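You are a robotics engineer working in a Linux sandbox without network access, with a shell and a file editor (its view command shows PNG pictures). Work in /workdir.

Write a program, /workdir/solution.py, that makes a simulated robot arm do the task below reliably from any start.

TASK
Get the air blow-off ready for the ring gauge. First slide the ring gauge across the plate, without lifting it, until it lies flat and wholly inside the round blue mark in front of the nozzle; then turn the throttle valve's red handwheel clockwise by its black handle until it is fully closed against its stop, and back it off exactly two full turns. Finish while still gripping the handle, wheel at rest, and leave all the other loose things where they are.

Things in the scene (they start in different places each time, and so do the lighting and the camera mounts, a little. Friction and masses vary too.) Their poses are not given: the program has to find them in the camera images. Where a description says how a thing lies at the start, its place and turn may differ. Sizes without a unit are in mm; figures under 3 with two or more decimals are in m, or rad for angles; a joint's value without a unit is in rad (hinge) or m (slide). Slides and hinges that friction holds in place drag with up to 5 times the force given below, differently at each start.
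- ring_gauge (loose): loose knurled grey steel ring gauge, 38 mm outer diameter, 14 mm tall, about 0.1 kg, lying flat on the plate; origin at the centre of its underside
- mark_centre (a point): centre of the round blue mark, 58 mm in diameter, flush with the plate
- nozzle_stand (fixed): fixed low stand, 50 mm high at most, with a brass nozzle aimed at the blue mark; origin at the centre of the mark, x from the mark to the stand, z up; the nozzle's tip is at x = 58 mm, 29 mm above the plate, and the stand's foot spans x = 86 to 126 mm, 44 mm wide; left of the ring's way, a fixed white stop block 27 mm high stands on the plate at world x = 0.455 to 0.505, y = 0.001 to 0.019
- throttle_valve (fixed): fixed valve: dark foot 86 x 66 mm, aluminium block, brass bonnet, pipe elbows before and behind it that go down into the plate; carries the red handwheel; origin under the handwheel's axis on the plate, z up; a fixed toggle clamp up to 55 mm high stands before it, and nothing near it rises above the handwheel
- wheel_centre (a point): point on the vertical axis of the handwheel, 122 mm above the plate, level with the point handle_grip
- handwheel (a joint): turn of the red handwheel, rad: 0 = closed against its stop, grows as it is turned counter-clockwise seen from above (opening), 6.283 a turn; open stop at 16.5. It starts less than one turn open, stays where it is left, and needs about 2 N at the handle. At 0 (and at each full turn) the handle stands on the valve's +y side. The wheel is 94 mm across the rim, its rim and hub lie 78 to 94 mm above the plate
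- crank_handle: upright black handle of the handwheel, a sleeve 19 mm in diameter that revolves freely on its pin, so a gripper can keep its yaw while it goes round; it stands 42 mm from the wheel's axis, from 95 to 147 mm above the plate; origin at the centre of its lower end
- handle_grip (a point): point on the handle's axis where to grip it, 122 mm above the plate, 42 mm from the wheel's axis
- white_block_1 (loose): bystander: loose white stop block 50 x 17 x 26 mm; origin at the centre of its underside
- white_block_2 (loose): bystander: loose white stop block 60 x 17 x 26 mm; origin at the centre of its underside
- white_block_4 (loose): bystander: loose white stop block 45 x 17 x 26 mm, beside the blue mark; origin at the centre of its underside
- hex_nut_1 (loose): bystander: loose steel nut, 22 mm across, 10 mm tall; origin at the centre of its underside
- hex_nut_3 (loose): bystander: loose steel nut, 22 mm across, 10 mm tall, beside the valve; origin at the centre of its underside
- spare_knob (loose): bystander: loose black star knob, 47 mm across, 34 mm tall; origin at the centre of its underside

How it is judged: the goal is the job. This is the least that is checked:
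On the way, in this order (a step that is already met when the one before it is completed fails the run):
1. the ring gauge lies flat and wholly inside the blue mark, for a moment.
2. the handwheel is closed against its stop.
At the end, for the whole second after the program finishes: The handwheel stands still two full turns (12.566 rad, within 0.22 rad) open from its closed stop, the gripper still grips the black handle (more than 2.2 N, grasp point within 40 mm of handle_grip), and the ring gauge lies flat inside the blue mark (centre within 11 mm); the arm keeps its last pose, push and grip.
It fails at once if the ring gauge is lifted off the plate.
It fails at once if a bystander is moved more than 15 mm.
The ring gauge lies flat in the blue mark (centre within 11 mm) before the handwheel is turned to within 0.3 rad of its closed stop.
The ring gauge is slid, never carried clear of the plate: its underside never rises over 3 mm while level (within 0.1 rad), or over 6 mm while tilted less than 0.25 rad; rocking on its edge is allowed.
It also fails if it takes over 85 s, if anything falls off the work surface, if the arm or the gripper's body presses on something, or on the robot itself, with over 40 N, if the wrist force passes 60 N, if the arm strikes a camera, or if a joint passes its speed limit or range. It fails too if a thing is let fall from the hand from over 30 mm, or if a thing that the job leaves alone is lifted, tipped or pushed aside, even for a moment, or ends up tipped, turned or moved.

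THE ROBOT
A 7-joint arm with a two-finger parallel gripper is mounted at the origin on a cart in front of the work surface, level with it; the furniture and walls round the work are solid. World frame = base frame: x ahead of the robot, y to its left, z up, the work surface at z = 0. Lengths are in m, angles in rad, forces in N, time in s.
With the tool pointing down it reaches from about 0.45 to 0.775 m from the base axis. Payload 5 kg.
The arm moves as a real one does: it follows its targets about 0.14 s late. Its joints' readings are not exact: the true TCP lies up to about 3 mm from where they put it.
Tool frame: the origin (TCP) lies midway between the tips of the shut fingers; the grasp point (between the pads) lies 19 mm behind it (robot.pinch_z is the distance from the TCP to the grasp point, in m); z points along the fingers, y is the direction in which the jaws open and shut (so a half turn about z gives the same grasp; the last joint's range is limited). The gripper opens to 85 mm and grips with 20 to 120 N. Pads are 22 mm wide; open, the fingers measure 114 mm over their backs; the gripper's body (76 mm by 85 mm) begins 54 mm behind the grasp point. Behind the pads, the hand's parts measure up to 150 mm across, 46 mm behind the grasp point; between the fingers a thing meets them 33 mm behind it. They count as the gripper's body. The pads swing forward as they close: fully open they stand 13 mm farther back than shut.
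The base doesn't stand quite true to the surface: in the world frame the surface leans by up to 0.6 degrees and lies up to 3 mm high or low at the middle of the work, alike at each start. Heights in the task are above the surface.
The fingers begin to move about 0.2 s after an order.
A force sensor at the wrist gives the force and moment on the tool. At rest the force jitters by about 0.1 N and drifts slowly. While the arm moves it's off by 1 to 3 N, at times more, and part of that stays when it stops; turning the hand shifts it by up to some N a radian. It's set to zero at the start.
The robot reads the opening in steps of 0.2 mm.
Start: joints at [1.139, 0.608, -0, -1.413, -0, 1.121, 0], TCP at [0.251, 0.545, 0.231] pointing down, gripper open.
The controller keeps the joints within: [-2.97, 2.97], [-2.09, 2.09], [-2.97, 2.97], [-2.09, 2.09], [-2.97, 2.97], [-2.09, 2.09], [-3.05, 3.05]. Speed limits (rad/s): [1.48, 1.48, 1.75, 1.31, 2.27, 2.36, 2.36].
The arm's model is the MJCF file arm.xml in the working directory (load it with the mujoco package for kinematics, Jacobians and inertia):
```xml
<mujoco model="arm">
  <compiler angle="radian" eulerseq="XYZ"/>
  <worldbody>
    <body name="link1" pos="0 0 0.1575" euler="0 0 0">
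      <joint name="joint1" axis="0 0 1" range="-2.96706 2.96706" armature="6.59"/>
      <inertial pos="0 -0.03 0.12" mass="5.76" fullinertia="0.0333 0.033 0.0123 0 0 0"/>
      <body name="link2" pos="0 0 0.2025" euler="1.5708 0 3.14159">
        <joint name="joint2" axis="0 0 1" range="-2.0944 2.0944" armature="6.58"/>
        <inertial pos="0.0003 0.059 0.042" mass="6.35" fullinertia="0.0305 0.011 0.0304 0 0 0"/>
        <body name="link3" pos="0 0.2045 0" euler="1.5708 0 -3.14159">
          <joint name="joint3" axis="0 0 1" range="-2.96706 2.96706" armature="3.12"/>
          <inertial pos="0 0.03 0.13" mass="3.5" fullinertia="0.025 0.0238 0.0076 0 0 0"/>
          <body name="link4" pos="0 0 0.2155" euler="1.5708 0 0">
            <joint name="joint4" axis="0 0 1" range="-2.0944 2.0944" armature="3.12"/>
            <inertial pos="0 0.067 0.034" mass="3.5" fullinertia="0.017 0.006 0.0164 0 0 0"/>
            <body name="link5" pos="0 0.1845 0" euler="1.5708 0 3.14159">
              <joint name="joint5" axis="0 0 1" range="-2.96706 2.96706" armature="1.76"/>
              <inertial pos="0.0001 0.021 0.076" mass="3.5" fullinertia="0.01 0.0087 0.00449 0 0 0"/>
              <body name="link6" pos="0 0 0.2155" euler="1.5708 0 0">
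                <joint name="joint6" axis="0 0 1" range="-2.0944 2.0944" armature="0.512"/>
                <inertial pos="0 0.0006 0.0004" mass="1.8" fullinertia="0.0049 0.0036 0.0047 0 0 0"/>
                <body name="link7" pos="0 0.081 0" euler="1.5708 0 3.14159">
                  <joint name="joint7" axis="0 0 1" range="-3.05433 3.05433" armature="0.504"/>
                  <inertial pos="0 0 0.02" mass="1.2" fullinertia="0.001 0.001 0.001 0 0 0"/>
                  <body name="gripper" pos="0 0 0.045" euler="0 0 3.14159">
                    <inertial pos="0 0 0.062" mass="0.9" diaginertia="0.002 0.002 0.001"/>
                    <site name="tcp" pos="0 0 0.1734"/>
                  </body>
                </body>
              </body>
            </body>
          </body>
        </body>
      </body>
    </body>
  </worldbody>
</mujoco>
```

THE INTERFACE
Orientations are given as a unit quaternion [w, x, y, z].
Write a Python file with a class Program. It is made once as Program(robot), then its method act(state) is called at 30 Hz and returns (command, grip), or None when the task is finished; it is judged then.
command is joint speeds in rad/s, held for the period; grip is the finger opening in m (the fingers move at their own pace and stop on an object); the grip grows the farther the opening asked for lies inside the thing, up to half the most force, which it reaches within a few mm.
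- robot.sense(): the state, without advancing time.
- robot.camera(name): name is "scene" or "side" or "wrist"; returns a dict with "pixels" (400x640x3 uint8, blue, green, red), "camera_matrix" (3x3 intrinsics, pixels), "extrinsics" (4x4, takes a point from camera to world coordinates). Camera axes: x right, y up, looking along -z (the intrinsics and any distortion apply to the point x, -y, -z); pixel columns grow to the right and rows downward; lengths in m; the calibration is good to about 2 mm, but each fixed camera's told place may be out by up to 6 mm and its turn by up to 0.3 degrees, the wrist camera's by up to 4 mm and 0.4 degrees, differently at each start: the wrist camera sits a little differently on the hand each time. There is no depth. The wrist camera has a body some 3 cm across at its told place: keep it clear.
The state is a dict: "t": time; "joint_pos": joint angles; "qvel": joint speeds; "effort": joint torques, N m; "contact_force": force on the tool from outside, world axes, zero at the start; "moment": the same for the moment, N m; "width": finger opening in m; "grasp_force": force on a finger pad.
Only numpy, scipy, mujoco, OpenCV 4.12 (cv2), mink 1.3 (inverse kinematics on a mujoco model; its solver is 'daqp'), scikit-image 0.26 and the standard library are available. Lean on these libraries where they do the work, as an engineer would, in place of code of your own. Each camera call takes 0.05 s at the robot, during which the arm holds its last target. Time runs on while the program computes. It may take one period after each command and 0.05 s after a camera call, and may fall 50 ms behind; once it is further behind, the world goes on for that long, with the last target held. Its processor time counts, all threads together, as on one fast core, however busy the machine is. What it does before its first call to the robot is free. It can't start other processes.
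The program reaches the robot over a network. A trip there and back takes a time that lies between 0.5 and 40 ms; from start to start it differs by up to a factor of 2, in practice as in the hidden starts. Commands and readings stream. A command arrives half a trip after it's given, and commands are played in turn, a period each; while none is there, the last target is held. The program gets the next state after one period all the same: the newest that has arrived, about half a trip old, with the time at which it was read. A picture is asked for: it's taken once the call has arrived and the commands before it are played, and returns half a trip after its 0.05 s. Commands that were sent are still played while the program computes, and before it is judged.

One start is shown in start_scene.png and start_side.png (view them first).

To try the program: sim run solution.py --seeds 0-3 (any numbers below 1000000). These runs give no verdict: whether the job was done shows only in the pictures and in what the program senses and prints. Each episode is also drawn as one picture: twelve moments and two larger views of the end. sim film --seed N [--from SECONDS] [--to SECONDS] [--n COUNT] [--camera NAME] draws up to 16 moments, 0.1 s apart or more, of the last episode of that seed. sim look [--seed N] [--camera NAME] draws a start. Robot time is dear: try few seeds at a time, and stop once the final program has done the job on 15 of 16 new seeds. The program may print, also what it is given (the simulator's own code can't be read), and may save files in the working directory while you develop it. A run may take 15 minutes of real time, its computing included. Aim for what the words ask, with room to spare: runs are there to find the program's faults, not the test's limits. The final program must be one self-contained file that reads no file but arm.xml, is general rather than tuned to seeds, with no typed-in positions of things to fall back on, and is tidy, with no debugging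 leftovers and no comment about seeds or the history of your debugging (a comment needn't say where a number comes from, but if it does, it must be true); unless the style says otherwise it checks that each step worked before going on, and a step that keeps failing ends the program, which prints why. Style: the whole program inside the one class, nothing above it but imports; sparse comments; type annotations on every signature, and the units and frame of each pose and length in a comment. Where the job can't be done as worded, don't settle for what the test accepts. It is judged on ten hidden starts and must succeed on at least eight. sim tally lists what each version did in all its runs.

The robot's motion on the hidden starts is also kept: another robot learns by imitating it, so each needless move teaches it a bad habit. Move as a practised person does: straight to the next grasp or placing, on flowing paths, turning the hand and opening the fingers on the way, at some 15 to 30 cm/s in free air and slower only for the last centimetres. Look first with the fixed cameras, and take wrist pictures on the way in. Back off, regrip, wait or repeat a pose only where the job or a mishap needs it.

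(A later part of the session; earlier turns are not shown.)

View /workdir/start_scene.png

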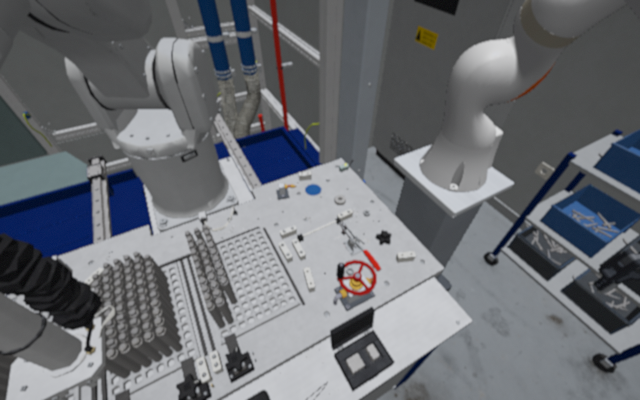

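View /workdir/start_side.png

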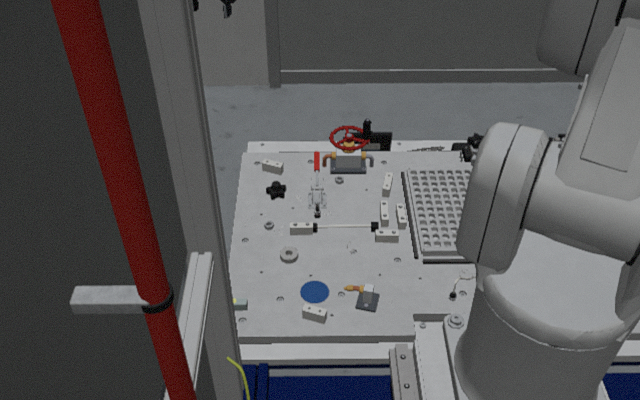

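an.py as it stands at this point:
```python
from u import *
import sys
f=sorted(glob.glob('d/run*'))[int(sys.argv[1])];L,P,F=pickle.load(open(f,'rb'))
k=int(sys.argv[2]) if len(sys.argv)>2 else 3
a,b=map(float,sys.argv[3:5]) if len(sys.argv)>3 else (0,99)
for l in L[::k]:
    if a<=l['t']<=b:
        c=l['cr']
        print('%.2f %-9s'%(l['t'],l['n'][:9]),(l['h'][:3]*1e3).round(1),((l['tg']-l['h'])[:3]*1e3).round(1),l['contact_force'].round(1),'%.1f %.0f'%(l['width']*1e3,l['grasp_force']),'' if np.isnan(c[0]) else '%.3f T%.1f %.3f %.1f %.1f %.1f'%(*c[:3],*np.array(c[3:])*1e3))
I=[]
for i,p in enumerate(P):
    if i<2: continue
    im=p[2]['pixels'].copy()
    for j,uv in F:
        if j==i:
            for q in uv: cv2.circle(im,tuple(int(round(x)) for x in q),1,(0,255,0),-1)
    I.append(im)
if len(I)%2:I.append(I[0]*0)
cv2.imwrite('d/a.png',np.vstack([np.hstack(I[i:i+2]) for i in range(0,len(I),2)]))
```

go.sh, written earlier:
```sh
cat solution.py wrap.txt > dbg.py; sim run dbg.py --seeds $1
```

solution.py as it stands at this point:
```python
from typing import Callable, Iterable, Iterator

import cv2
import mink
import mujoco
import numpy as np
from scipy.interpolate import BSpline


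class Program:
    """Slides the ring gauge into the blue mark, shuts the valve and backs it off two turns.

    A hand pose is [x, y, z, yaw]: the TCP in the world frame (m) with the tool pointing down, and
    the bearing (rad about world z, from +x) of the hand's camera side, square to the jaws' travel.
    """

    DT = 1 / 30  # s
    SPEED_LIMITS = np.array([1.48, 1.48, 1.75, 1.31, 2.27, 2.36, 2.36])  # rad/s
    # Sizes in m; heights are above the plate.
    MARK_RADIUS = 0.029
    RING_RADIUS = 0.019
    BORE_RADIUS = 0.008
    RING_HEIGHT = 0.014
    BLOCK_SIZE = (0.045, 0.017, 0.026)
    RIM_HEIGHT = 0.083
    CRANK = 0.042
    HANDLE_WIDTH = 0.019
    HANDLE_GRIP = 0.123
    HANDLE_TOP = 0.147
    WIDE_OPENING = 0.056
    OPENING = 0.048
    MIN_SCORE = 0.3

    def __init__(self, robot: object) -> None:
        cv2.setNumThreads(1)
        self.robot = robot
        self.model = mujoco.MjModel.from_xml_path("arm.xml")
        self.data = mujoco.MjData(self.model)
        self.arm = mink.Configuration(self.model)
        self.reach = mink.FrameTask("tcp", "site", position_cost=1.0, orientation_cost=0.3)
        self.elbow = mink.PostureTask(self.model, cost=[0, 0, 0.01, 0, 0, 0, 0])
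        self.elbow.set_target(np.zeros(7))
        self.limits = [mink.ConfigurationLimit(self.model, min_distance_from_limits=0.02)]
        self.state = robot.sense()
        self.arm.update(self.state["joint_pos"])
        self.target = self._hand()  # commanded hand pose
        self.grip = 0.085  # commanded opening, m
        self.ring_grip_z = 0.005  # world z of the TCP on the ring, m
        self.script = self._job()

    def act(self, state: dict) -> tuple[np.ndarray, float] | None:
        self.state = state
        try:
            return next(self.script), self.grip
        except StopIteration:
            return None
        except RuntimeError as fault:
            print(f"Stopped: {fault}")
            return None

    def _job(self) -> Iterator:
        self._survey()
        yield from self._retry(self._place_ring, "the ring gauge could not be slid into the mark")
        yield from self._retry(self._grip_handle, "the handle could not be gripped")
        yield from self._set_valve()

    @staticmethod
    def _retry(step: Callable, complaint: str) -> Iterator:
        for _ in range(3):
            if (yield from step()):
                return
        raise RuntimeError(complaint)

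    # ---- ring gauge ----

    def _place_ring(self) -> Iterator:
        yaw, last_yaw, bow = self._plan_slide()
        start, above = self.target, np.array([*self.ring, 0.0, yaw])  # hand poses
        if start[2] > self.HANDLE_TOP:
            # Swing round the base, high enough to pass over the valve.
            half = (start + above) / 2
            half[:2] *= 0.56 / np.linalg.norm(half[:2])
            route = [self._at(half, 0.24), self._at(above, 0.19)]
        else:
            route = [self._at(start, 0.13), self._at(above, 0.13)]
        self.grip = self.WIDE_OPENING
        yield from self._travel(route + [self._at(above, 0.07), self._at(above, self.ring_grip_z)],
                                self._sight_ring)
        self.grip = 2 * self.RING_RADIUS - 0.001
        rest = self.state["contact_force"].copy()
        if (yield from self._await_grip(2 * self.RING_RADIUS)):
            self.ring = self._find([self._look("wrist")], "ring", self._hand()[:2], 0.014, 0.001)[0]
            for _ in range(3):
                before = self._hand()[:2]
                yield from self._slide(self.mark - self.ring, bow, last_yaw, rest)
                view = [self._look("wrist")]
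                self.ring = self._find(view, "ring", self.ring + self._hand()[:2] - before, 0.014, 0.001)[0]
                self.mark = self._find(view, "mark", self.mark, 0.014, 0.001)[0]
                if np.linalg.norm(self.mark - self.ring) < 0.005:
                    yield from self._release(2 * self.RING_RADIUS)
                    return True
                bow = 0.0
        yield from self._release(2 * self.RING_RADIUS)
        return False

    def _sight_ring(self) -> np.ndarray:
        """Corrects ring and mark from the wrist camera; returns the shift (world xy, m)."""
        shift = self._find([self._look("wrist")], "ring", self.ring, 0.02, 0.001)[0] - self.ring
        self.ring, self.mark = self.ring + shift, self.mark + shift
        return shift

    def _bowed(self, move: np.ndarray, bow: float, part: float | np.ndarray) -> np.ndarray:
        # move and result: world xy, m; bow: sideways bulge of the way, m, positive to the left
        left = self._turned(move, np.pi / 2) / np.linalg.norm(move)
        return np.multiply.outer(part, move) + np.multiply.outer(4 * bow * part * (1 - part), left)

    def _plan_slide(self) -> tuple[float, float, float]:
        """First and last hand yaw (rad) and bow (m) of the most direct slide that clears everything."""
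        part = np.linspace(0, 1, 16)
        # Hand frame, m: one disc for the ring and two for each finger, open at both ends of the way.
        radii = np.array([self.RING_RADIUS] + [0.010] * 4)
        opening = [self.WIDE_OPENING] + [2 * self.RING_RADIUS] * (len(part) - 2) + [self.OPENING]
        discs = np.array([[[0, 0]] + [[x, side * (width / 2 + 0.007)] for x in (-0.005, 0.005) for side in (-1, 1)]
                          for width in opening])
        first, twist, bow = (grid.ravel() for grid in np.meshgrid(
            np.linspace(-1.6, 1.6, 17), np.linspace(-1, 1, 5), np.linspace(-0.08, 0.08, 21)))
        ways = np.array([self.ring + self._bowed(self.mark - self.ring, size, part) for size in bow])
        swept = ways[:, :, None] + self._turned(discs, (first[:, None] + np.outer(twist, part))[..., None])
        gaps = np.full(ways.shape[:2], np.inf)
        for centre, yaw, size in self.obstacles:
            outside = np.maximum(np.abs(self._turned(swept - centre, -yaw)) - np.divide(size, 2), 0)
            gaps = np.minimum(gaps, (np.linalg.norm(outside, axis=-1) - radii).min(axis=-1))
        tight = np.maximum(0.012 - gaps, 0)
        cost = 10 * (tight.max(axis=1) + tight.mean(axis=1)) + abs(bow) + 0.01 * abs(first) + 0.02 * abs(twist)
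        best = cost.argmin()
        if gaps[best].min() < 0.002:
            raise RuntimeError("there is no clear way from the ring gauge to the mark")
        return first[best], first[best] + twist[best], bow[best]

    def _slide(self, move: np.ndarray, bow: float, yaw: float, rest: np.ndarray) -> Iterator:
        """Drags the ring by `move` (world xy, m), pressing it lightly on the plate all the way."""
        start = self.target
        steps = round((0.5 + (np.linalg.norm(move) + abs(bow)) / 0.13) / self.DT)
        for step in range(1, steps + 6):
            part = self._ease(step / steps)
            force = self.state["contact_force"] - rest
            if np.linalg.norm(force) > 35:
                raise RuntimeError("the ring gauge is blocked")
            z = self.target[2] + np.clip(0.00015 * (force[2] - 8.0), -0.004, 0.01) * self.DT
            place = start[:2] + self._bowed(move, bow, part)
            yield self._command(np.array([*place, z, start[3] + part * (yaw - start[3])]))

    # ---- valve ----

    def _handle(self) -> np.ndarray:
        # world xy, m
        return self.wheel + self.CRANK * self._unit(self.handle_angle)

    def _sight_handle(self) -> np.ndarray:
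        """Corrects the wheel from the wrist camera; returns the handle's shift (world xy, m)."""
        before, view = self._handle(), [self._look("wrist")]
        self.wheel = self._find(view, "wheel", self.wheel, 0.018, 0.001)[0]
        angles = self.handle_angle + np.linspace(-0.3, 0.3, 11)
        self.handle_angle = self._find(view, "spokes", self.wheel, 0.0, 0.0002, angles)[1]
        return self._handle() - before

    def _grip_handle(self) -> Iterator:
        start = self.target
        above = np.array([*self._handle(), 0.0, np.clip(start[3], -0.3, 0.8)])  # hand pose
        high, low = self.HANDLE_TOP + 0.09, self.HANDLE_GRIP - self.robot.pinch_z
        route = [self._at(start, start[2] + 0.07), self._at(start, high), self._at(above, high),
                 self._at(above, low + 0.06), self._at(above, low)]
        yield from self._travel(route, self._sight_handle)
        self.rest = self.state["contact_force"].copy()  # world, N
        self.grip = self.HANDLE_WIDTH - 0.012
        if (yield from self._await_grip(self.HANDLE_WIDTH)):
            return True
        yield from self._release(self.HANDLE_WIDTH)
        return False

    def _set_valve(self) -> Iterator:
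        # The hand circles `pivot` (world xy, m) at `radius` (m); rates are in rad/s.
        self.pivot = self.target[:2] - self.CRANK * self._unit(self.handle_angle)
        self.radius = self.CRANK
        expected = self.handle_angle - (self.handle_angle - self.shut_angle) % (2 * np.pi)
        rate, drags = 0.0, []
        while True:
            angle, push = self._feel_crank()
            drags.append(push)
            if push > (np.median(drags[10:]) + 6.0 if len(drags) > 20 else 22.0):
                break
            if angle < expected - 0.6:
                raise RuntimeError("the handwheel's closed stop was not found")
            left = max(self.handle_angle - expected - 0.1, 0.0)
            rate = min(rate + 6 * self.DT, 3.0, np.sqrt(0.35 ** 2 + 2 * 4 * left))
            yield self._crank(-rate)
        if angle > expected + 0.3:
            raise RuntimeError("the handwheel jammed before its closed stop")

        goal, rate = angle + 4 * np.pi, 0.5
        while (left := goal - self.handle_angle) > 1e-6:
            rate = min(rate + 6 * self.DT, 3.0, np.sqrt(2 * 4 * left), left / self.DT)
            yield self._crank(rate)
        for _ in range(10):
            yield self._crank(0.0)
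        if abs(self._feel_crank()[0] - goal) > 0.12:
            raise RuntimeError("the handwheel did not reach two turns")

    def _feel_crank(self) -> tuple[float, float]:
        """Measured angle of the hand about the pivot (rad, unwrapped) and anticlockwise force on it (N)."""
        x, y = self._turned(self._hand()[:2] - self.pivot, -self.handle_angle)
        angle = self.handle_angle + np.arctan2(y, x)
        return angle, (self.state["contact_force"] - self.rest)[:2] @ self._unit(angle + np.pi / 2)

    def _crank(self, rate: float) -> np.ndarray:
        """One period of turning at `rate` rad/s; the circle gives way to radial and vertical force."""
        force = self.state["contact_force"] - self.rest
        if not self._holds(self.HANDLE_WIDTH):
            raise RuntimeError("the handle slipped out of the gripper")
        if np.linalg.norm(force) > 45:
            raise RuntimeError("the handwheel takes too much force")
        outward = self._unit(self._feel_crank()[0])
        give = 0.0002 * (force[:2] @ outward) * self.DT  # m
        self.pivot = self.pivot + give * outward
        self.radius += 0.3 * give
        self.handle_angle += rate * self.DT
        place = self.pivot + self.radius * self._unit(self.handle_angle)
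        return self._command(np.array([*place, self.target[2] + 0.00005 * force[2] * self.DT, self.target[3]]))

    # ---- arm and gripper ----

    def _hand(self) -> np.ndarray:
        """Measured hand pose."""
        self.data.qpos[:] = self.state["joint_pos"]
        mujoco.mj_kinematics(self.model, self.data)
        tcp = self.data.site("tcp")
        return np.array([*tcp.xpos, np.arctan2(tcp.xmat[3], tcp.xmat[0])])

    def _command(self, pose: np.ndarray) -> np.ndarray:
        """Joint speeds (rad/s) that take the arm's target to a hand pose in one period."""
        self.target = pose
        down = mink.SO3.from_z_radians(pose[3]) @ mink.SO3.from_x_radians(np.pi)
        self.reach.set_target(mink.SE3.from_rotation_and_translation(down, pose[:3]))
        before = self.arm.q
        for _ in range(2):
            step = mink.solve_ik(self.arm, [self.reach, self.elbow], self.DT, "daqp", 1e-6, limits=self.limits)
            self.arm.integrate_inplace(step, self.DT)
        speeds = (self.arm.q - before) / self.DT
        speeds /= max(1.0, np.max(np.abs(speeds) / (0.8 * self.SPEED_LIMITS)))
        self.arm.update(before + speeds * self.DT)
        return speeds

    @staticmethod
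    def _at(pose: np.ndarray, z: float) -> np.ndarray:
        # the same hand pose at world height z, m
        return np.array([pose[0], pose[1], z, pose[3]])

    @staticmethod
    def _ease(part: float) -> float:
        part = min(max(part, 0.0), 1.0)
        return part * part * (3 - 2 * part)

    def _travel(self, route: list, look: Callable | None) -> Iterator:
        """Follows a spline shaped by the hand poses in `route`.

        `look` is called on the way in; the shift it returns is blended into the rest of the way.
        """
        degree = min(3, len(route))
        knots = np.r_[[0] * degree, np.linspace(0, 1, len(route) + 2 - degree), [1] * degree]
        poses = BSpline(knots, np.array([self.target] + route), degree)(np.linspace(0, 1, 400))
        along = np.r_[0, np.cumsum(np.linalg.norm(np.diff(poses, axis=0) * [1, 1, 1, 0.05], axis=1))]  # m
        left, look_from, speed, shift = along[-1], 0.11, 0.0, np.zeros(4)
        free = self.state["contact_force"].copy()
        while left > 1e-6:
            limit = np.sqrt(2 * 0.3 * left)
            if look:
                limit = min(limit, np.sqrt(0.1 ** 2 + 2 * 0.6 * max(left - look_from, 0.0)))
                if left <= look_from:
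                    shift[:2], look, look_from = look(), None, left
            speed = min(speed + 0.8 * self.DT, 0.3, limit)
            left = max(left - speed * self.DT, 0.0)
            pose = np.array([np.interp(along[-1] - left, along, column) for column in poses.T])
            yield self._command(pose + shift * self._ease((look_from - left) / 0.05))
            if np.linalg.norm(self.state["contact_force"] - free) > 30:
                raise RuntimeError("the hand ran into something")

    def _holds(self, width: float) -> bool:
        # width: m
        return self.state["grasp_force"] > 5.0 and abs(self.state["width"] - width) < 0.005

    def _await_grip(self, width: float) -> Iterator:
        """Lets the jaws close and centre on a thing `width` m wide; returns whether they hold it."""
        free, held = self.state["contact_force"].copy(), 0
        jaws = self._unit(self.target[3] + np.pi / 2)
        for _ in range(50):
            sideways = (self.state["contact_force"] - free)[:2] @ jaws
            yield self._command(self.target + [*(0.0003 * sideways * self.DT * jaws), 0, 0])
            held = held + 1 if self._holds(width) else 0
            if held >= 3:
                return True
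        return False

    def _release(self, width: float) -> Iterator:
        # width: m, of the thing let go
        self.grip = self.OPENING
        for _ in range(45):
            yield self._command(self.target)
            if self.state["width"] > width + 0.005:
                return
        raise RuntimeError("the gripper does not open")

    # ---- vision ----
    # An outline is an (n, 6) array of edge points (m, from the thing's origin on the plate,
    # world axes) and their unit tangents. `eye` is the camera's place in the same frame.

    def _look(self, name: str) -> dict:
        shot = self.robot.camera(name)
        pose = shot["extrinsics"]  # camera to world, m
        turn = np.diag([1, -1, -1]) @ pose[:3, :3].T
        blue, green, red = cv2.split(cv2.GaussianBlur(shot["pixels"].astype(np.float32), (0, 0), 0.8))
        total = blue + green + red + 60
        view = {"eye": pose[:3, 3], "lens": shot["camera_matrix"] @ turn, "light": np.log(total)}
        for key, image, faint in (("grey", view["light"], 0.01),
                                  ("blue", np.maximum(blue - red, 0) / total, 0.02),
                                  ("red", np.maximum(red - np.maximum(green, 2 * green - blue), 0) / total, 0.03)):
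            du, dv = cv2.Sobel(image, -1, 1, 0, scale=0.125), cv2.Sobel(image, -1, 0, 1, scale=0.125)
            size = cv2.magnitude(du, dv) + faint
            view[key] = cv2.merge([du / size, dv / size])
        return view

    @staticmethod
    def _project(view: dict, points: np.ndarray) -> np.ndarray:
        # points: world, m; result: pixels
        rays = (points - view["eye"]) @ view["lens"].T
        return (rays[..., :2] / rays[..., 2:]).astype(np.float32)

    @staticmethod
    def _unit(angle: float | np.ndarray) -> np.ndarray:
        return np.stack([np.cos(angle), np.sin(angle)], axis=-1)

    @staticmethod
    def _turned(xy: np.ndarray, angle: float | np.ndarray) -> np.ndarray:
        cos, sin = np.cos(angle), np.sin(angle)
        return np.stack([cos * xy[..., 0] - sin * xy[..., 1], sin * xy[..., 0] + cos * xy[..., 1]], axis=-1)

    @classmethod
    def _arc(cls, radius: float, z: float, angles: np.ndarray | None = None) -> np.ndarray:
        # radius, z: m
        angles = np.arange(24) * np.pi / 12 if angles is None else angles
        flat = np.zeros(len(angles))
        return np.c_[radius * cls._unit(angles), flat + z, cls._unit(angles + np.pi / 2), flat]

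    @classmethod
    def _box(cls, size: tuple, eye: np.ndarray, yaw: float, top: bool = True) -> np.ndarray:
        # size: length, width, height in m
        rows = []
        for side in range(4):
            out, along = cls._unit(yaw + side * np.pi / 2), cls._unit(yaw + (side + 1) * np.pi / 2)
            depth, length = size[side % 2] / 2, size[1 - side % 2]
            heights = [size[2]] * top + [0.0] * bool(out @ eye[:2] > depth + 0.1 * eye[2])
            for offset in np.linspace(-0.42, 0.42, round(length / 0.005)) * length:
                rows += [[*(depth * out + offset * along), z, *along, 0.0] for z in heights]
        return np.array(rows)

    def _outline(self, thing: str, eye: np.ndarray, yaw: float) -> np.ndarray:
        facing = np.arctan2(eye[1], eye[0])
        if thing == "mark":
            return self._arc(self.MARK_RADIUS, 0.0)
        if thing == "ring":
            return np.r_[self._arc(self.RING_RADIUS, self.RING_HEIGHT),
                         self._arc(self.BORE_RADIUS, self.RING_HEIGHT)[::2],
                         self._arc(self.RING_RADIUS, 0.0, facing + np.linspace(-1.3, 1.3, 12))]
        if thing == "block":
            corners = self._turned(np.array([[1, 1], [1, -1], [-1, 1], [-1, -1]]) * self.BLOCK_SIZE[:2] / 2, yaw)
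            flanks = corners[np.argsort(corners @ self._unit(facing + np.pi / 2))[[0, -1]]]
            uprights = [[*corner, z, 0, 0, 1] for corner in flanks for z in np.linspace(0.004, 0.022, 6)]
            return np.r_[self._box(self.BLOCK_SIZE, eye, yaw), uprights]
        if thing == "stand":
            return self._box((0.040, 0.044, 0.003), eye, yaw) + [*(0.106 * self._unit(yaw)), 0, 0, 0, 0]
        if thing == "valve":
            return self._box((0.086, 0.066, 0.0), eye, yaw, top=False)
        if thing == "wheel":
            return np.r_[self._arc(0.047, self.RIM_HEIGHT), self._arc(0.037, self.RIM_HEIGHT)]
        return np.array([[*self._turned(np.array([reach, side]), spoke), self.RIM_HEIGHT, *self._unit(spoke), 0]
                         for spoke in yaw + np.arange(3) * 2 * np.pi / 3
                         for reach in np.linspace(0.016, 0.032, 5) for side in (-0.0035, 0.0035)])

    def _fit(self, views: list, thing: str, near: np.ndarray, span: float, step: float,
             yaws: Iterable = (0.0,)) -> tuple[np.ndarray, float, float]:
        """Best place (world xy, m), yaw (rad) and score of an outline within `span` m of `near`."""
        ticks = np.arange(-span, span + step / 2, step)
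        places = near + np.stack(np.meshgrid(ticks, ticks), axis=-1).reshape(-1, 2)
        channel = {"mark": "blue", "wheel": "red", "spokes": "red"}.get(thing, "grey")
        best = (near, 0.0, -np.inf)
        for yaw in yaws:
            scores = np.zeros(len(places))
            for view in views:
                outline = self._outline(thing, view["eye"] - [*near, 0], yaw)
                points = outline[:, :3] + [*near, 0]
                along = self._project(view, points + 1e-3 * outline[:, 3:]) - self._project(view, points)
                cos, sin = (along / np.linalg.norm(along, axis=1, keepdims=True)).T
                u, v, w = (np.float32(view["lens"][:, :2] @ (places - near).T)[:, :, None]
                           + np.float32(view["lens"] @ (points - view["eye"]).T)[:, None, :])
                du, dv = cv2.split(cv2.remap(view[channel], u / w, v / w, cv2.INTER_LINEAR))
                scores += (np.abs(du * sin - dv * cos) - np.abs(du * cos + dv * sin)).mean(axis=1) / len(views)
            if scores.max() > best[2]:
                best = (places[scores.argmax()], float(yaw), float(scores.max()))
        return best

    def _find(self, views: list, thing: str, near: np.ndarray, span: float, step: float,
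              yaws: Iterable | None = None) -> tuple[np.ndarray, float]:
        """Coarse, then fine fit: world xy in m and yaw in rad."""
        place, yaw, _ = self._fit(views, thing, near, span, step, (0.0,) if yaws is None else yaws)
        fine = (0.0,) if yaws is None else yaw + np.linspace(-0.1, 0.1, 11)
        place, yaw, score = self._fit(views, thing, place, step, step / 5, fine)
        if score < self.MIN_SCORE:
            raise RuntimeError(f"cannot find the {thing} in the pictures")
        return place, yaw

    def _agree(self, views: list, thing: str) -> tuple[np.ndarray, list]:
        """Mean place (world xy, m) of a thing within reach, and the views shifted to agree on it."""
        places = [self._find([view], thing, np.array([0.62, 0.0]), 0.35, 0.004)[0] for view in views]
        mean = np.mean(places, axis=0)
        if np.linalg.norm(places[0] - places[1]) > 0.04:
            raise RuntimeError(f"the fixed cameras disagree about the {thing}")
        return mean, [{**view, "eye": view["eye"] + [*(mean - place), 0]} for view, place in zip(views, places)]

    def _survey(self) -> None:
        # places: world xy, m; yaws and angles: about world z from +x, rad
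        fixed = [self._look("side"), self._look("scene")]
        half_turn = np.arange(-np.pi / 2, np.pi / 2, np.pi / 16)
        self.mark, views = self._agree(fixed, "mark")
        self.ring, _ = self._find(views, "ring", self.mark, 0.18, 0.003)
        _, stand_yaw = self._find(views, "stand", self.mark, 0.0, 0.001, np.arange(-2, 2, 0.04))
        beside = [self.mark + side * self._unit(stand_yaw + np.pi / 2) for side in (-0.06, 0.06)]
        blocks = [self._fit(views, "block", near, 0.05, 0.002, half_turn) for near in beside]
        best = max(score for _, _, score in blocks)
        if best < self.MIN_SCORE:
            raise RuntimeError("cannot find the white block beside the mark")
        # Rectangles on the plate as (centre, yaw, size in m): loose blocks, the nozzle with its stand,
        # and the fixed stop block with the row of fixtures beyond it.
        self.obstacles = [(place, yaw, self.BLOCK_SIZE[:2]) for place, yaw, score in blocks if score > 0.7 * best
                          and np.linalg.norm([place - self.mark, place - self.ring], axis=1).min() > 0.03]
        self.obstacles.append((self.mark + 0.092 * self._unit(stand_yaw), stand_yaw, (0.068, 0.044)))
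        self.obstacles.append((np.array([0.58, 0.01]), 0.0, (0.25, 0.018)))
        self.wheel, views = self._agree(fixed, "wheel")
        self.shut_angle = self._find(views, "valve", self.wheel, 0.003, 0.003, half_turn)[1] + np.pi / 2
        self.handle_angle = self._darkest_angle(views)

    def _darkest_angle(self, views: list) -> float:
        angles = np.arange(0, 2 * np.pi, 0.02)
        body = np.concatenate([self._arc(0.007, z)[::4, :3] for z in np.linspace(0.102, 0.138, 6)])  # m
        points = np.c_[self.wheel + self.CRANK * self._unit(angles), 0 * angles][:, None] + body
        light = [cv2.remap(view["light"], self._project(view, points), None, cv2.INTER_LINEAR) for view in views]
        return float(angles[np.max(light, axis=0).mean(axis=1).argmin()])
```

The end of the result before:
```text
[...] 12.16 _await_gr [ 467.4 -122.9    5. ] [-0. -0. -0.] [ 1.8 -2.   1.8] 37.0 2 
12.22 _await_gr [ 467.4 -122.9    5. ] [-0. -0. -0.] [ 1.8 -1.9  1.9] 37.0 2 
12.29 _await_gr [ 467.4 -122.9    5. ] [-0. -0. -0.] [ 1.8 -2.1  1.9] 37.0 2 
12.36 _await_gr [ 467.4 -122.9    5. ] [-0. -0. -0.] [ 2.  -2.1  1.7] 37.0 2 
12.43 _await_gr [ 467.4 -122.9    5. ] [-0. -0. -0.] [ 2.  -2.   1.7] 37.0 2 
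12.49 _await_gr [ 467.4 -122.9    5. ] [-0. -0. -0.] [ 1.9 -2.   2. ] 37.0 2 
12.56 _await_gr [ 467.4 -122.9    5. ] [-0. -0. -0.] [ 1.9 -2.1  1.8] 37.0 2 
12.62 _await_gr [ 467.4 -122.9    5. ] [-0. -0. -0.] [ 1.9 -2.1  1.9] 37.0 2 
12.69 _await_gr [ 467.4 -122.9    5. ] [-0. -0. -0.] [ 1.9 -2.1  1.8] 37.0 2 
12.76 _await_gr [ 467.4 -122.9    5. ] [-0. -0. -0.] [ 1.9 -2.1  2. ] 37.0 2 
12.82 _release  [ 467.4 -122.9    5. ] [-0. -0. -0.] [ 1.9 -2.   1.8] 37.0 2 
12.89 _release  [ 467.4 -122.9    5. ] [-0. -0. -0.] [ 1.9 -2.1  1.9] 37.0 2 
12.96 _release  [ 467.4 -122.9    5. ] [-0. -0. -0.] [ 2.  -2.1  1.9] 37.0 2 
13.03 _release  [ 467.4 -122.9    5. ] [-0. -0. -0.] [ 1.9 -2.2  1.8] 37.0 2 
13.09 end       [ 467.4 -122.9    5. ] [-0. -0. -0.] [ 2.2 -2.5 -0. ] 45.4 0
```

```bash
cd /workdir; python - <<'E'
s=open('solution.py').read()
s=s.replace("2 * self.RING_RADIUS - 0.001","2 * self.RING_RADIUS - 0.002").replace('"grasp_force"] > 5.0','"grasp_force"] > 1.0')
a=s.index("    def _slide");b=s.index("    # ---- valve")
s=s[:a]+'''    def _slide(self, move: np.ndarray, bow: float, yaw: float, rest: np.ndarray) -> Iterator:
        """Drags the ring by `move` (world xy, m); `rest` is the wrist's reading with the hand free (N).

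        The hand sinks more steeply than the plate can lean, so the lightly held ring stays down on it.
        """
        start = self.target
        steps = round((0.4 + (np.linalg.norm(move) + abs(bow)) / 0.13) / self.DT)
        for step in range(1, steps + 7):
            part = self._ease(step / steps)
            force = self.state["contact_force"] - rest
            if np.linalg.norm(force) > 35:
                raise RuntimeError("the ring gauge is blocked")
            place = start[:2] + self._bowed(move, bow, part)
            sink = 0.015 * np.linalg.norm(place - self.target[:2]) * np.clip((9 - force[2]) / 3, -2, 1)
            yield self._command(np.array([*place, self.target[2] - sink, start[3] + part * (yaw - start[3])]))

'''+s[b:]
s=s.replace("self.ring_grip_z = 0.005","self.ring_grip_z = 0.006")
open('solution.py','w').write(s)
E
sh go.sh 0; python an.py -1 3 4.2 99
```

View /workdir/d/a.png

```text
seed 0: ran (17.95 s, 0.38 s of it while the program computed)
  peaks (forces smoothed over 0.04 s; joint_speed as a share of its limit): {'wrist_N': 38.81, 'joint_speed': 0.41}
  printed:
    plan [-0.2 -0.2  0. ] ring [ 0.4678 -0.1248] mark [ 0.5848 -0.1212]
    3.21 ring [ 0.4672 -0.1242] d [-0.6  0.6] 0.000 sc 0.74
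    4.56 ring [ 0.4676 -0.1243] d [ 0.4 -0.2] 0.000 sc 0.78
    6.11 ring [ 0.584  -0.1206] d [ 0. -0.] 0.000 sc 0.79
    6.11 mark [ 0.5848 -0.12  ] d [0.6 0.6] 0.000 sc 0.48
    8.19 wheel [0.5924 0.2316] d [-1.6  2. ] 0.000 sc 0.45
    8.19 spokes [0.5924 0.2314] d [-0.  -0.2] -0.020 sc 0.72
    end w 0.0178 gf 59.6 F [ 8.1 -5.9 -1.4]
    stop-vs-seen -0.013 turned 12.559
    d/run_1799215577154.pkl
seed 0 drawn, picture: /workdir/pics/film_19_0.png
1 run
4.22 _await_gr [ 467.1 -124.2    7.2] [ 0.1 -0.  -1.2] [ 2.5 -3.  -0.3] 56.1 0 
4.33 _await_gr [ 467.2 -124.2    6.3] [ 0.1  0.  -0.3] [ 2.3 -2.6 -0.3] 56.1 0 
4.42 _await_gr [ 467.2 -124.2    6.1] [ 0.   0.  -0.1] [ 2.3 -2.6 -0.3] 42.8 0 
4.53 _await_gr [ 467.2 -124.1    6.1] [-0.   0.  -0.1] [ 0.7 -1.9  7.4] 36.4 13 
4.67 _slide    [ 467.2 -124.1    6.1] [ 2.   0.1 -0.1] [ 0.3 -2.2  7. ] 36.2 13 
4.78 _slide    [ 468.1 -124.1    6.1] [ 6.6  0.2 -0.1] [-0.4 -3.2  7.6] 36.2 13 
4.88 _slide    [ 471.5 -124.     6.1] [11.4  0.4 -0.1] [-0.4 -3.5  8. ] 36.2 13 
4.97 _slide    [ 478.  -123.8    6.1] [15.6  0.6 -0.1] [-0.3 -3.4  8.8] 36.2 13 
5.08 _slide    [ 487.  -123.6    6.1] [18.7  0.7 -0.1] [-0.2 -3.5  7.2] 36.2 13 
5.17 _slide    [ 498.  -123.2    6.1] [20.8  0.8 -0.2] [-0.6 -4.9  7.6] 36.2 13 
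5.28 _slide    [ 510.4 -122.8    6.1] [21.8  0.8 -0.1] [-0.4 -4.  10.4] 36.2 13 
5.38 _slide    [ 523.6 -122.4    6.2] [21.8  0.8  0. ] [-0.3 -2.4  9.4] 36.2 13 
5.47 _slide    [ 536.8 -122.     6.3] [20.7  0.8 -0.1] [ 0.3 -2.8  7.3] 36.2 13 
5.58 _slide    [ 549.5 -121.6    6.3] [18.6  0.7 -0.1] [ 0.  -2.7  8. ] 36.2 13 
5.67 _slide    [ 561.  -121.2    6.3] [15.4  0.6 -0.2] [ 1.6 -2.7  8.3] 36.2 13 
5.78 _slide    [ 570.6 -120.9    6.3] [11.2  0.4 -0.2] [ 0.9 -3.6  8.3] 36.2 13 
5.88 _slide    [ 577.9 -120.6    6.3] [ 5.9  0.2 -0.2] [ 1.3 -3.3  8.5] 36.2 13 
5.97 _slide    [ 582.1 -120.5    6.3] [ 1.7  0.1 -0.2] [ 1.3 -3.1  8.2] 36.2 13 
6.08 _slide    [ 583.4 -120.4    6.3] [ 0.4  0.1 -0.2] [ 0.5 -2.4  7.9] 36.2 13 
6.22 _release  [ 583.8 -120.4    6.3] [-0.   0.1 -0.2] [ 0.3 -2.7  7.4] 36.2 13 
6.33 _release  [ 583.9 -120.4    6.3] [-0.1  0.1 -0.2] [ 0.3 -2.7  7.5] 36.2 13 
6.42 _travel   [ 583.8 -120.4    6.2] [-0.   0.   0.8] [ 2.  -2.6 -0.3] 44.5 0 
6.53 _travel   [ 583.7 -120.4    6.5] [ 0.  -0.   8.5] [ 1.9 -3.  -1. ] 47.9 0 
6.62 _travel   [ 583.6 -120.3   10.6] [ 0.2  0.  20.4] [ 1.8 -2.6 -1.4] 47.9 0 
6.72 _travel   [ 583.6 -120.3   21.6] [ 0.2  0.5 33.4] [ 3.1 -3.  -0.9] 47.9 0 
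6.83 _travel   [ 583.7 -120.    40.4] [ 0.1  2.2 44.3] [ 3.7 -3.6 -1.6] 47.9 0 
6.92 _travel   [ 583.9 -119.    66.3] [-0.1  5.4 48.2] [ 0.4 -2.6  1.3] 47.9 0 
7.03 _travel   [ 584.2 -116.2   95.1] [-0.3 10.4 48.2] [ 2.4 -4.1  0.6] 47.9 0 
7.12 _travel   [ 584.3 -110.6  124.3] [-0.3 17.8 46.1] [ 1.4 -2.6  2. ] 47.9 0 
7.22 _travel   [ 584.4 -100.7  152.3] [-0.3 27.4 40.8] [ 2.6 -3.2  0.4] 47.9 0 
7.33 _travel   [584.6 -85.3 177.6] [-0.3 36.9 32. ] [ 3.9 -3.2  1. ] 47.9 0 
7.42 _travel   [584.8 -64.  197.8] [-0.3 43.6 22.5] [ 0.8 -2.5  2.1] 47.9 0 
7.53 _travel   [585.  -38.3 212.3] [-0.3 47.1 14.5] [ 2.6 -2.1  0.7] 47.9 0 
7.62 _travel   [585.1 -10.2 221.8] [-0.2 48.8  8.2] [ 1.4 -2.8 -0.8] 47.9 0 
7.72 _travel   [585.3  19.1 227.3] [-0.2 49.5  2.9] [ 1.  -1.5 -0.5] 47.9 0 
7.83 _travel   [585.5  48.9 229.6] [-0.2 49.6 -1.9] [ 3.1 -1.2 -0.4] 47.9 0 
7.92 _travel   [585.7  78.8 229. ] [-0.2 47.1 -6.7] [1.7 0.3 3.1] 47.9 0 
8.03 _travel   [585.9 107.6 225.4] [ -0.2  38.7 -10.4] [ 2.1 -1.4 -1.4] 47.9 0 
8.12 _travel   [585.9 132.  219.5] [ -0.2  27.7 -12. ] [ 1.1 -1.2  1.1] 47.9 0 
8.28 _travel   [585.8 155.9 209.1] [-0.1 12.5 -8.9] [ 2.6 -0.4 -1.3] 47.9 0 
8.38 _travel   [585.8 163.4 204.1] [ -1.2  16.3 -18.5] [ 2.1 -4.6  1.2] 47.9 0 
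8.47 _travel   [585.5 172.7 194.1] [ -1.9  14.5 -28.7] [ 1.1 -3.3  2.3] 47.9 0 
8.57 _travel   [584.4 182.1 177.6] [ -0.9   7.5 -30.2] [ 2.6 -2.2 -1.2] 47.9 0 
8.68 _travel   [583.8 187.3 159.3] [ -0.3   3.  -26.9] [ 2.7 -3.  -1.4] 47.9 0 
8.78 _travel   [583.6 189.5 142.7] [ -0.1   1.  -22.2] [ 4.7 -2.6 -0.6] 47.9 0 
8.88 _travel   [583.6 190.2 128.9] [ -0.    0.3 -17.2] [ 1.9 -2.6 -1.7] 47.9 0 
8.97 _travel   [583.5 190.5 118. ] [  0.    0.1 -11.8] [ 2.  -3.7  0.5] 47.9 0 
9.07 _travel   [583.5 190.5 110.3] [ 0.1  0.  -6. ] [ 2.  -3.3 -0.2] 47.9 0 
9.18 _await_gr [583.4 190.5 106. ] [ 0.1  0.  -1.7] [ 2.3 -2.8 -0.7] 47.9 0 
9.28 _await_gr [583.5 190.5 104.7] [ 0.1  0.  -0.4] [ 2.4 -2.6  0.2] 47.9 0 
9.38 _await_gr [583.5 190.5 104.4] [ 0.   0.  -0.1] [ 2.5 -2.6  0. ] 39.6 0 
9.47 _await_gr [583.5 190.5 104.3] [-0.  -0.1 -0. ] [ -0.7 -13.8   9.3] 24.8 8 
9.57 _set_valv [583.4 188.  104.6] [-0.3  1.5 -0.3] [ -7.4 -32.2  22.9] 17.8 60 4.508 T-2.9 4.493 592.2 230.6 42.1
9.68 _set_valv [583.2 187.9 104.6] [-2.8  1.6 -0.2] [ -3.7 -27.2  19.8] 17.8 60 4.506 T-0.2 4.433 592.1 230.1 42.2
9.78 _set_valv [582.3 187.9 104.7] [-6.8  2.8 -0.2] [  5.1 -21.6  10.5] 17.8 59 4.485 T7.6 4.313 592.0 229.7 42.3
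9.88 _set_valv [578.9 188.7 104.7] [-10.2   5.2  -0.2] [  4.5 -17.5   8.5] 17.8 59 4.403 T7.2 4.133 591.9 229.4 42.4
9.97 _set_valv [573.3 190.9 104.7] [-12.5   9.3  -0.1] [  2.3 -15.6   7.3] 17.8 59 4.261 T6.1 3.893 591.8 229.2 42.5
10.07 _set_valv [566.  195.5 104.7] [-12.5  14.8  -0.1] [  1.4 -14.7   7.8] 17.8 59 4.060 T7.0 3.600 591.7 229.1 42.6
10.18 _set_valv [558.4 203.2 104.7] [-8.9 19.  -0.1] [ -2.3 -13.6   9.3] 17.8 59 3.800 T6.1 3.300 591.6 228.9 42.6
10.28 _set_valv [552.6 214.  104.8] [-3.4 20.9 -0.1] [ -3.9 -12.6   9.5] 17.8 59 3.507 T7.1 3.000 591.4 228.8 42.7
10.38 _set_valv [550.  226.2 104.9] [ 2.7 20.9 -0.1] [ -1.5 -10.5   7.3] 17.8 59 3.206 T7.4 2.700 591.3 228.8 42.7
10.47 _set_valv [551.2 238.5 104.9] [ 8.1 18.5 -0.1] [ 1.1 -9.2  7.2] 17.8 59 2.904 T6.2 2.419 591.3 228.8 42.7
10.57 _set_valv [555.7 249.7 105. ] [11.2 14.1 -0.1] [  1.7 -10.5   7.3] 17.8 59 2.610 T6.5 2.179 591.4 228.8 42.7
10.68 _set_valv [562.4 258.3 105. ] [12.   9.5 -0.1] [  2.5 -12.    8.8] 17.8 59 2.347 T5.8 1.981 591.5 228.7 42.7
10.78 _set_valv [569.7 264.  105. ] [11.1  5.8 -0.1] [ -0.3 -13.    8.9] 17.8 59 2.122 T7.0 1.824 591.5 228.6 42.6
10.88 _set_valv [576.6 267.4 105.1] [ 9.2  3.2 -0.1] [ -1.  -12.6   9. ] 17.8 59 1.939 T5.9 1.709 591.6 228.4 42.6
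10.97 _set_valv [582.3 269.1 105.1] [ 6.6  1.6 -0.1] [ -1.6 -12.    9.2] 17.8 59 1.797 T5.2 1.637 591.7 228.3 42.5
11.07 _set_valv [586.4 269.8 105.1] [ 4.1  0.7 -0. ] [ -2.6 -10.2   8.1] 17.8 59 1.697 T5.1 1.600 591.7 228.1 42.5
11.18 _set_valv [588.9 270.  105.1] [ 3.1  0.4 -0. ] [-4.1 -8.7  7.4] 17.8 59 1.638 T6.1 1.565 591.7 228.0 42.4
11.28 _set_valv [590.6 270.1 105.2] [ 2.8  0.2 -0. ] [-4.2 -7.4  7.1] 17.8 59 1.597 T6.0 1.530 591.7 227.9 42.4
11.38 _set_valv [592.1 270.1 105.2] [ 2.8 -0.   0. ] [-4.1 -6.5  5.8] 17.8 59 1.561 T5.7 1.495 591.7 227.8 42.4
11.47 _set_valv [593.5 270.  105.2] [ 2.8 -0.2  0. ] [-8.1 -4.9  5.5] 17.8 59 1.527 T9.6 1.460 591.7 227.8 42.4
11.57 _set_valv [593.9 270.  105.1] [-1.4  0.1  0.2] [-20.3  -4.   14. ] 17.8 59 1.518 T21.8 1.550 591.7 227.7 42.3
11.68 _set_valv [593.3 270.1 105.2] [-7.  -0.4  0.2] [-2.9 -4.   4.7] 17.8 59 1.533 T4.5 1.700 591.7 227.7 42.3
11.78 _set_valv [590.3 270.  105.3] [-12.7  -2.3   0. ] [ 9.3 -0.7 -5.1] 17.8 59 1.603 T-7.8 1.910 591.7 227.7 42.3
11.88 _set_valv [583.3 269.  105.3] [-15.8  -6.6   0. ] [ 7.8  1.1 -6.5] 17.8 59 1.772 T-6.9 2.180 591.7 227.8 42.4
11.97 _set_valv [574.2 265.9 105.3] [-15.9 -12.1   0. ] [ 7.8  3.5 -6.7] 17.8 59 2.001 T-8.3 2.480 591.7 227.8 42.4
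12.07 _set_valv [564.5 259.6 105.2] [-12.6 -16.7   0. ] [ 5.5  5.6 -6.9] 17.8 59 2.278 T-8.4 2.780 591.6 227.9 42.4
12.18 _set_valv [556.5 250.3 105.2] [ -7.3 -19.8   0. ] [ 3.2  5.3 -7. ] 17.8 59 2.573 T-7.8 3.080 591.6 227.9 42.4
12.28 _set_valv [551.5 239.  105.1] [ -1.2 -21.1   0.1] [ 0.5  6.3 -6.2] 17.8 59 2.872 T-8.6 3.380 591.5 227.9 42.4
12.38 _set_valv [550.  226.7 105.1] [  5.  -20.5   0.1] [-1.   4.6 -6.4] 17.8 59 3.171 T-7.5 3.680 591.5 227.9 42.4
12.47 _set_valv [552.3 214.5 105. ] [ 10.8 -18.2   0.1] [-2.9  4.2 -3.4] 17.8 59 3.471 T-8.2 3.980 591.4 227.9 42.5
12.57 _set_valv [557.9 203.6 105. ] [ 15.7 -14.2   0.1] [-3.4  3.1 -2.7] 17.8 59 3.770 T-7.8 4.280 591.4 227.9 42.5
12.68 _set_valv [566.6 194.7 105. ] [19.2 -8.9  0.2] [-5.4 -1.1 -1.2] 17.8 59 4.070 T-6.7 4.580 591.4 227.9 42.5
12.78 _set_valv [577.5 188.8 105. ] [20.9 -2.9  0.2] [-5.4 -3.  -0.3] 17.8 59 4.371 T-6.6 4.880 591.4 227.8 42.5
12.88 _set_valv [589.7 186.3 104.9] [20.8  3.5  0.2] [-5.4 -5.4 -0.1] 17.8 60 4.672 T-6.9 5.180 591.3 227.8 42.5
12.97 _set_valv [602.  187.5 104.9] [18.8  9.6  0.2] [-2.6 -8.7  1.2] 17.8 60 4.973 T-5.6 5.480 591.4 227.7 42.5
13.07 _set_valv [613.5 192.4 105. ] [15.2 14.7  0.2] [-0.8 -8.8  0.7] 17.8 60 5.273 T-5.2 5.780 591.4 227.6 42.6
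13.18 _set_valv [623.1 200.3 105. ] [10.1 18.7  0.2] [  0.9 -10.5   1.5] 17.8 60 5.571 T-6.2 6.080 591.5 227.6 42.6
13.28 _set_valv [629.9 210.7 105.1] [ 4.1 21.   0. ] [  3.8 -10.4  -0. ] 17.8 60 5.869 T-6.1 6.380 591.5 227.5 42.6
13.38 _set_valv [633.4 222.6 105.2] [-2.3 21.3 -0. ] [ 8.6 -9.7 -0.5] 17.8 60 6.167 T-5.9 6.680 591.7 227.5 42.7
13.47 _set_valv [633.1 235.2 105.2] [-8.5 19.7 -0.1] [10.9 -7.5 -0.5] 17.8 59 6.467 T-6.2 6.980 591.9 227.5 42.7
13.57 _set_valv [629.2 247.1 105.3] [-13.9  16.3  -0.1] [13.6 -4.8 -3. ] 17.8 59 6.768 T-7.2 7.280 592.0 227.6 42.8
13.68 _set_valv [621.7 257.4 105.3] [-18.   11.5  -0.1] [13.1 -2.1 -2.3] 17.8 59 7.071 T-7.6 7.580 592.2 227.7 42.8
13.78 _set_valv [611.7 265.  105.3] [-20.5   5.6  -0.1] [10.9 -1.6 -1.2] 17.8 59 7.373 T-7.6 7.880 592.2 227.8 42.9
13.88 _set_valv [599.9 269.2 105.3] [-21.3  -0.7  -0.1] [ 8.9  0.3 -3. ] 17.8 59 7.672 T-6.5 8.180 592.3 227.9 42.9
13.97 _set_valv [587.4 269.7 105.2] [-20.2  -7.   -0.1] [ 7.2  1.9 -0.6] 17.8 59 7.971 T-6.1 8.480 592.3 227.9 42.9
14.07 _set_valv [575.2 266.5 105.2] [-17.3 -12.6  -0.1] [ 7.6  4.6 -2.1] 17.8 59 8.270 T-8.5 8.780 592.2 228.0 42.9
14.18 _set_valv [564.7 259.7 105.2] [-12.9 -17.1  -0.1] [ 4.8  5.5 -3.7] 17.8 59 8.570 T-7.9 9.080 592.2 228.1 43.0
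14.28 _set_valv [556.5 250.2 105.1] [ -7.2 -20.2  -0.1] [ 2.7  4.7 -4.1] 17.8 59 8.870 T-7.0 9.380 592.1 228.1 43.0
14.38 _set_valv [551.4 238.7 105.1] [ -1.  -21.4  -0. ] [ 0.3  3.9 -2.6] 17.8 59 9.170 T-6.2 9.680 592.1 228.1 43.0
14.47 _set_valv [550.1 226.2 105. ] [  5.4 -20.7   0. ] [-2.   4.4 -2. ] 17.8 59 9.471 T-7.4 9.980 592.0 228.1 43.0
14.57 _set_valv [552.5 213.9 105. ] [ 11.2 -18.3   0. ] [-3.1  2.3 -0.9] 17.8 59 9.771 T-6.4 10.280 592.0 228.1 43.0
14.68 _set_valv [558.4 202.8 105. ] [ 16.1 -14.1   0.1] [-4.1  1.3 -0.4] 17.8 60 10.071 T-6.8 10.580 591.9 228.1 43.0
14.78 _set_valv [567.4 194.1 104.9] [19.5 -8.8  0.1] [-4.1 -0.6  1.9] 17.8 60 10.372 T-6.0 10.880 591.9 228.1 43.1
14.88 _set_valv [578.6 188.4 104.9] [21.2 -2.6  0.1] [-4.7 -2.6 -0.4] 17.8 60 10.673 T-6.1 11.180 591.9 228.1 43.1
14.97 _set_valv [590.9 186.2 104.9] [21.   3.7  0.2] [-5.4 -2.1  0.1] 17.8 60 10.973 T-7.0 11.480 591.9 228.0 43.1
15.07 _set_valv [603.4 187.8 104.9] [18.9  9.8  0.2] [-5.  -3.3  1.9] 17.8 60 11.274 T-6.5 11.780 591.9 228.0 43.1
15.18 _set_valv [614.8 193.  104.9] [15.1 15.   0.2] [-4.4 -4.3  2.6] 17.8 60 11.574 T-5.8 12.080 591.9 228.1 43.1
15.28 _set_valv [624.2 201.3 105. ] [10.  18.9  0.1] [-2.9 -7.   2.5] 17.8 60 11.873 T-6.1 12.380 591.8 228.1 43.0
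15.38 _set_valv [630.7 211.9 105.1] [ 3.9 21.1  0. ] [-0.2 -9.7  5.2] 17.8 60 12.172 T-7.0 12.680 591.8 228.1 43.0
15.47 _set_valv [633.8 224.1 105.1] [-2.5 21.3  0. ] [ 2.  -9.7  4.3] 17.8 60 12.470 T-6.8 12.980 591.9 228.1 43.0
15.57 _set_valv [633.1 236.6 105.2] [-8.2 19.2 -0. ] [  4.2 -10.4   3.5] 17.8 60 12.769 T-7.9 13.264 591.9 228.1 43.1
15.68 _set_valv [628.9 248.2 105.2] [-11.6  14.8  -0.1] [ 7.6 -8.4  1.8] 17.8 60 13.063 T-7.7 13.507 591.9 228.1 43.1
15.78 _set_valv [622.3 257.2 105.2] [-12.5  10.1  -0. ] [ 5.7 -8.3  1.6] 17.8 60 13.331 T-6.7 13.710 591.9 228.1 43.1
15.88 _set_valv [615.  263.4 105.2] [-11.7   6.2  -0. ] [ 5.6 -9.9  1.1] 17.8 60 13.558 T-7.2 13.870 591.9 228.1 43.1
15.97 _set_valv [608.  267.1 105.2] [-9.8  3.5 -0. ] [  5.9 -10.    0.2] 17.8 60 13.745 T-6.6 13.988 591.9 228.0 43.0
16.07 _set_valv [602.2 269.  105.2] [-7.2  1.8 -0. ] [  7.2 -10.5  -0. ] 17.8 60 13.891 T-7.2 14.064 591.8 227.9 43.0
16.18 _set_valv [597.9 269.8 105.2] [-4.   0.9 -0. ] [ 7.1 -9.5 -1.2] 17.8 60 13.994 T-6.4 14.090 591.8 227.8 43.0
16.27 _set_valv [595.4 270.1 105.3] [-1.6  0.4 -0.1] [ 7.8 -8.9 -1.8] 17.8 60 14.052 T-6.7 14.090 591.8 227.7 42.9
16.38 _set_valv [594.6 270.1 105.3] [-0.8  0.3 -0.1] [ 7.8 -7.5 -1.4] 17.8 60 14.071 T-6.4 14.090 591.8 227.6 42.9
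16.48 _set_valv [594.4 270.1 105.3] [-0.6  0.2 -0.1] [ 8.1 -6.1 -1.4] 17.8 60 14.076 T-6.7 14.090 591.8 227.5 42.9
```

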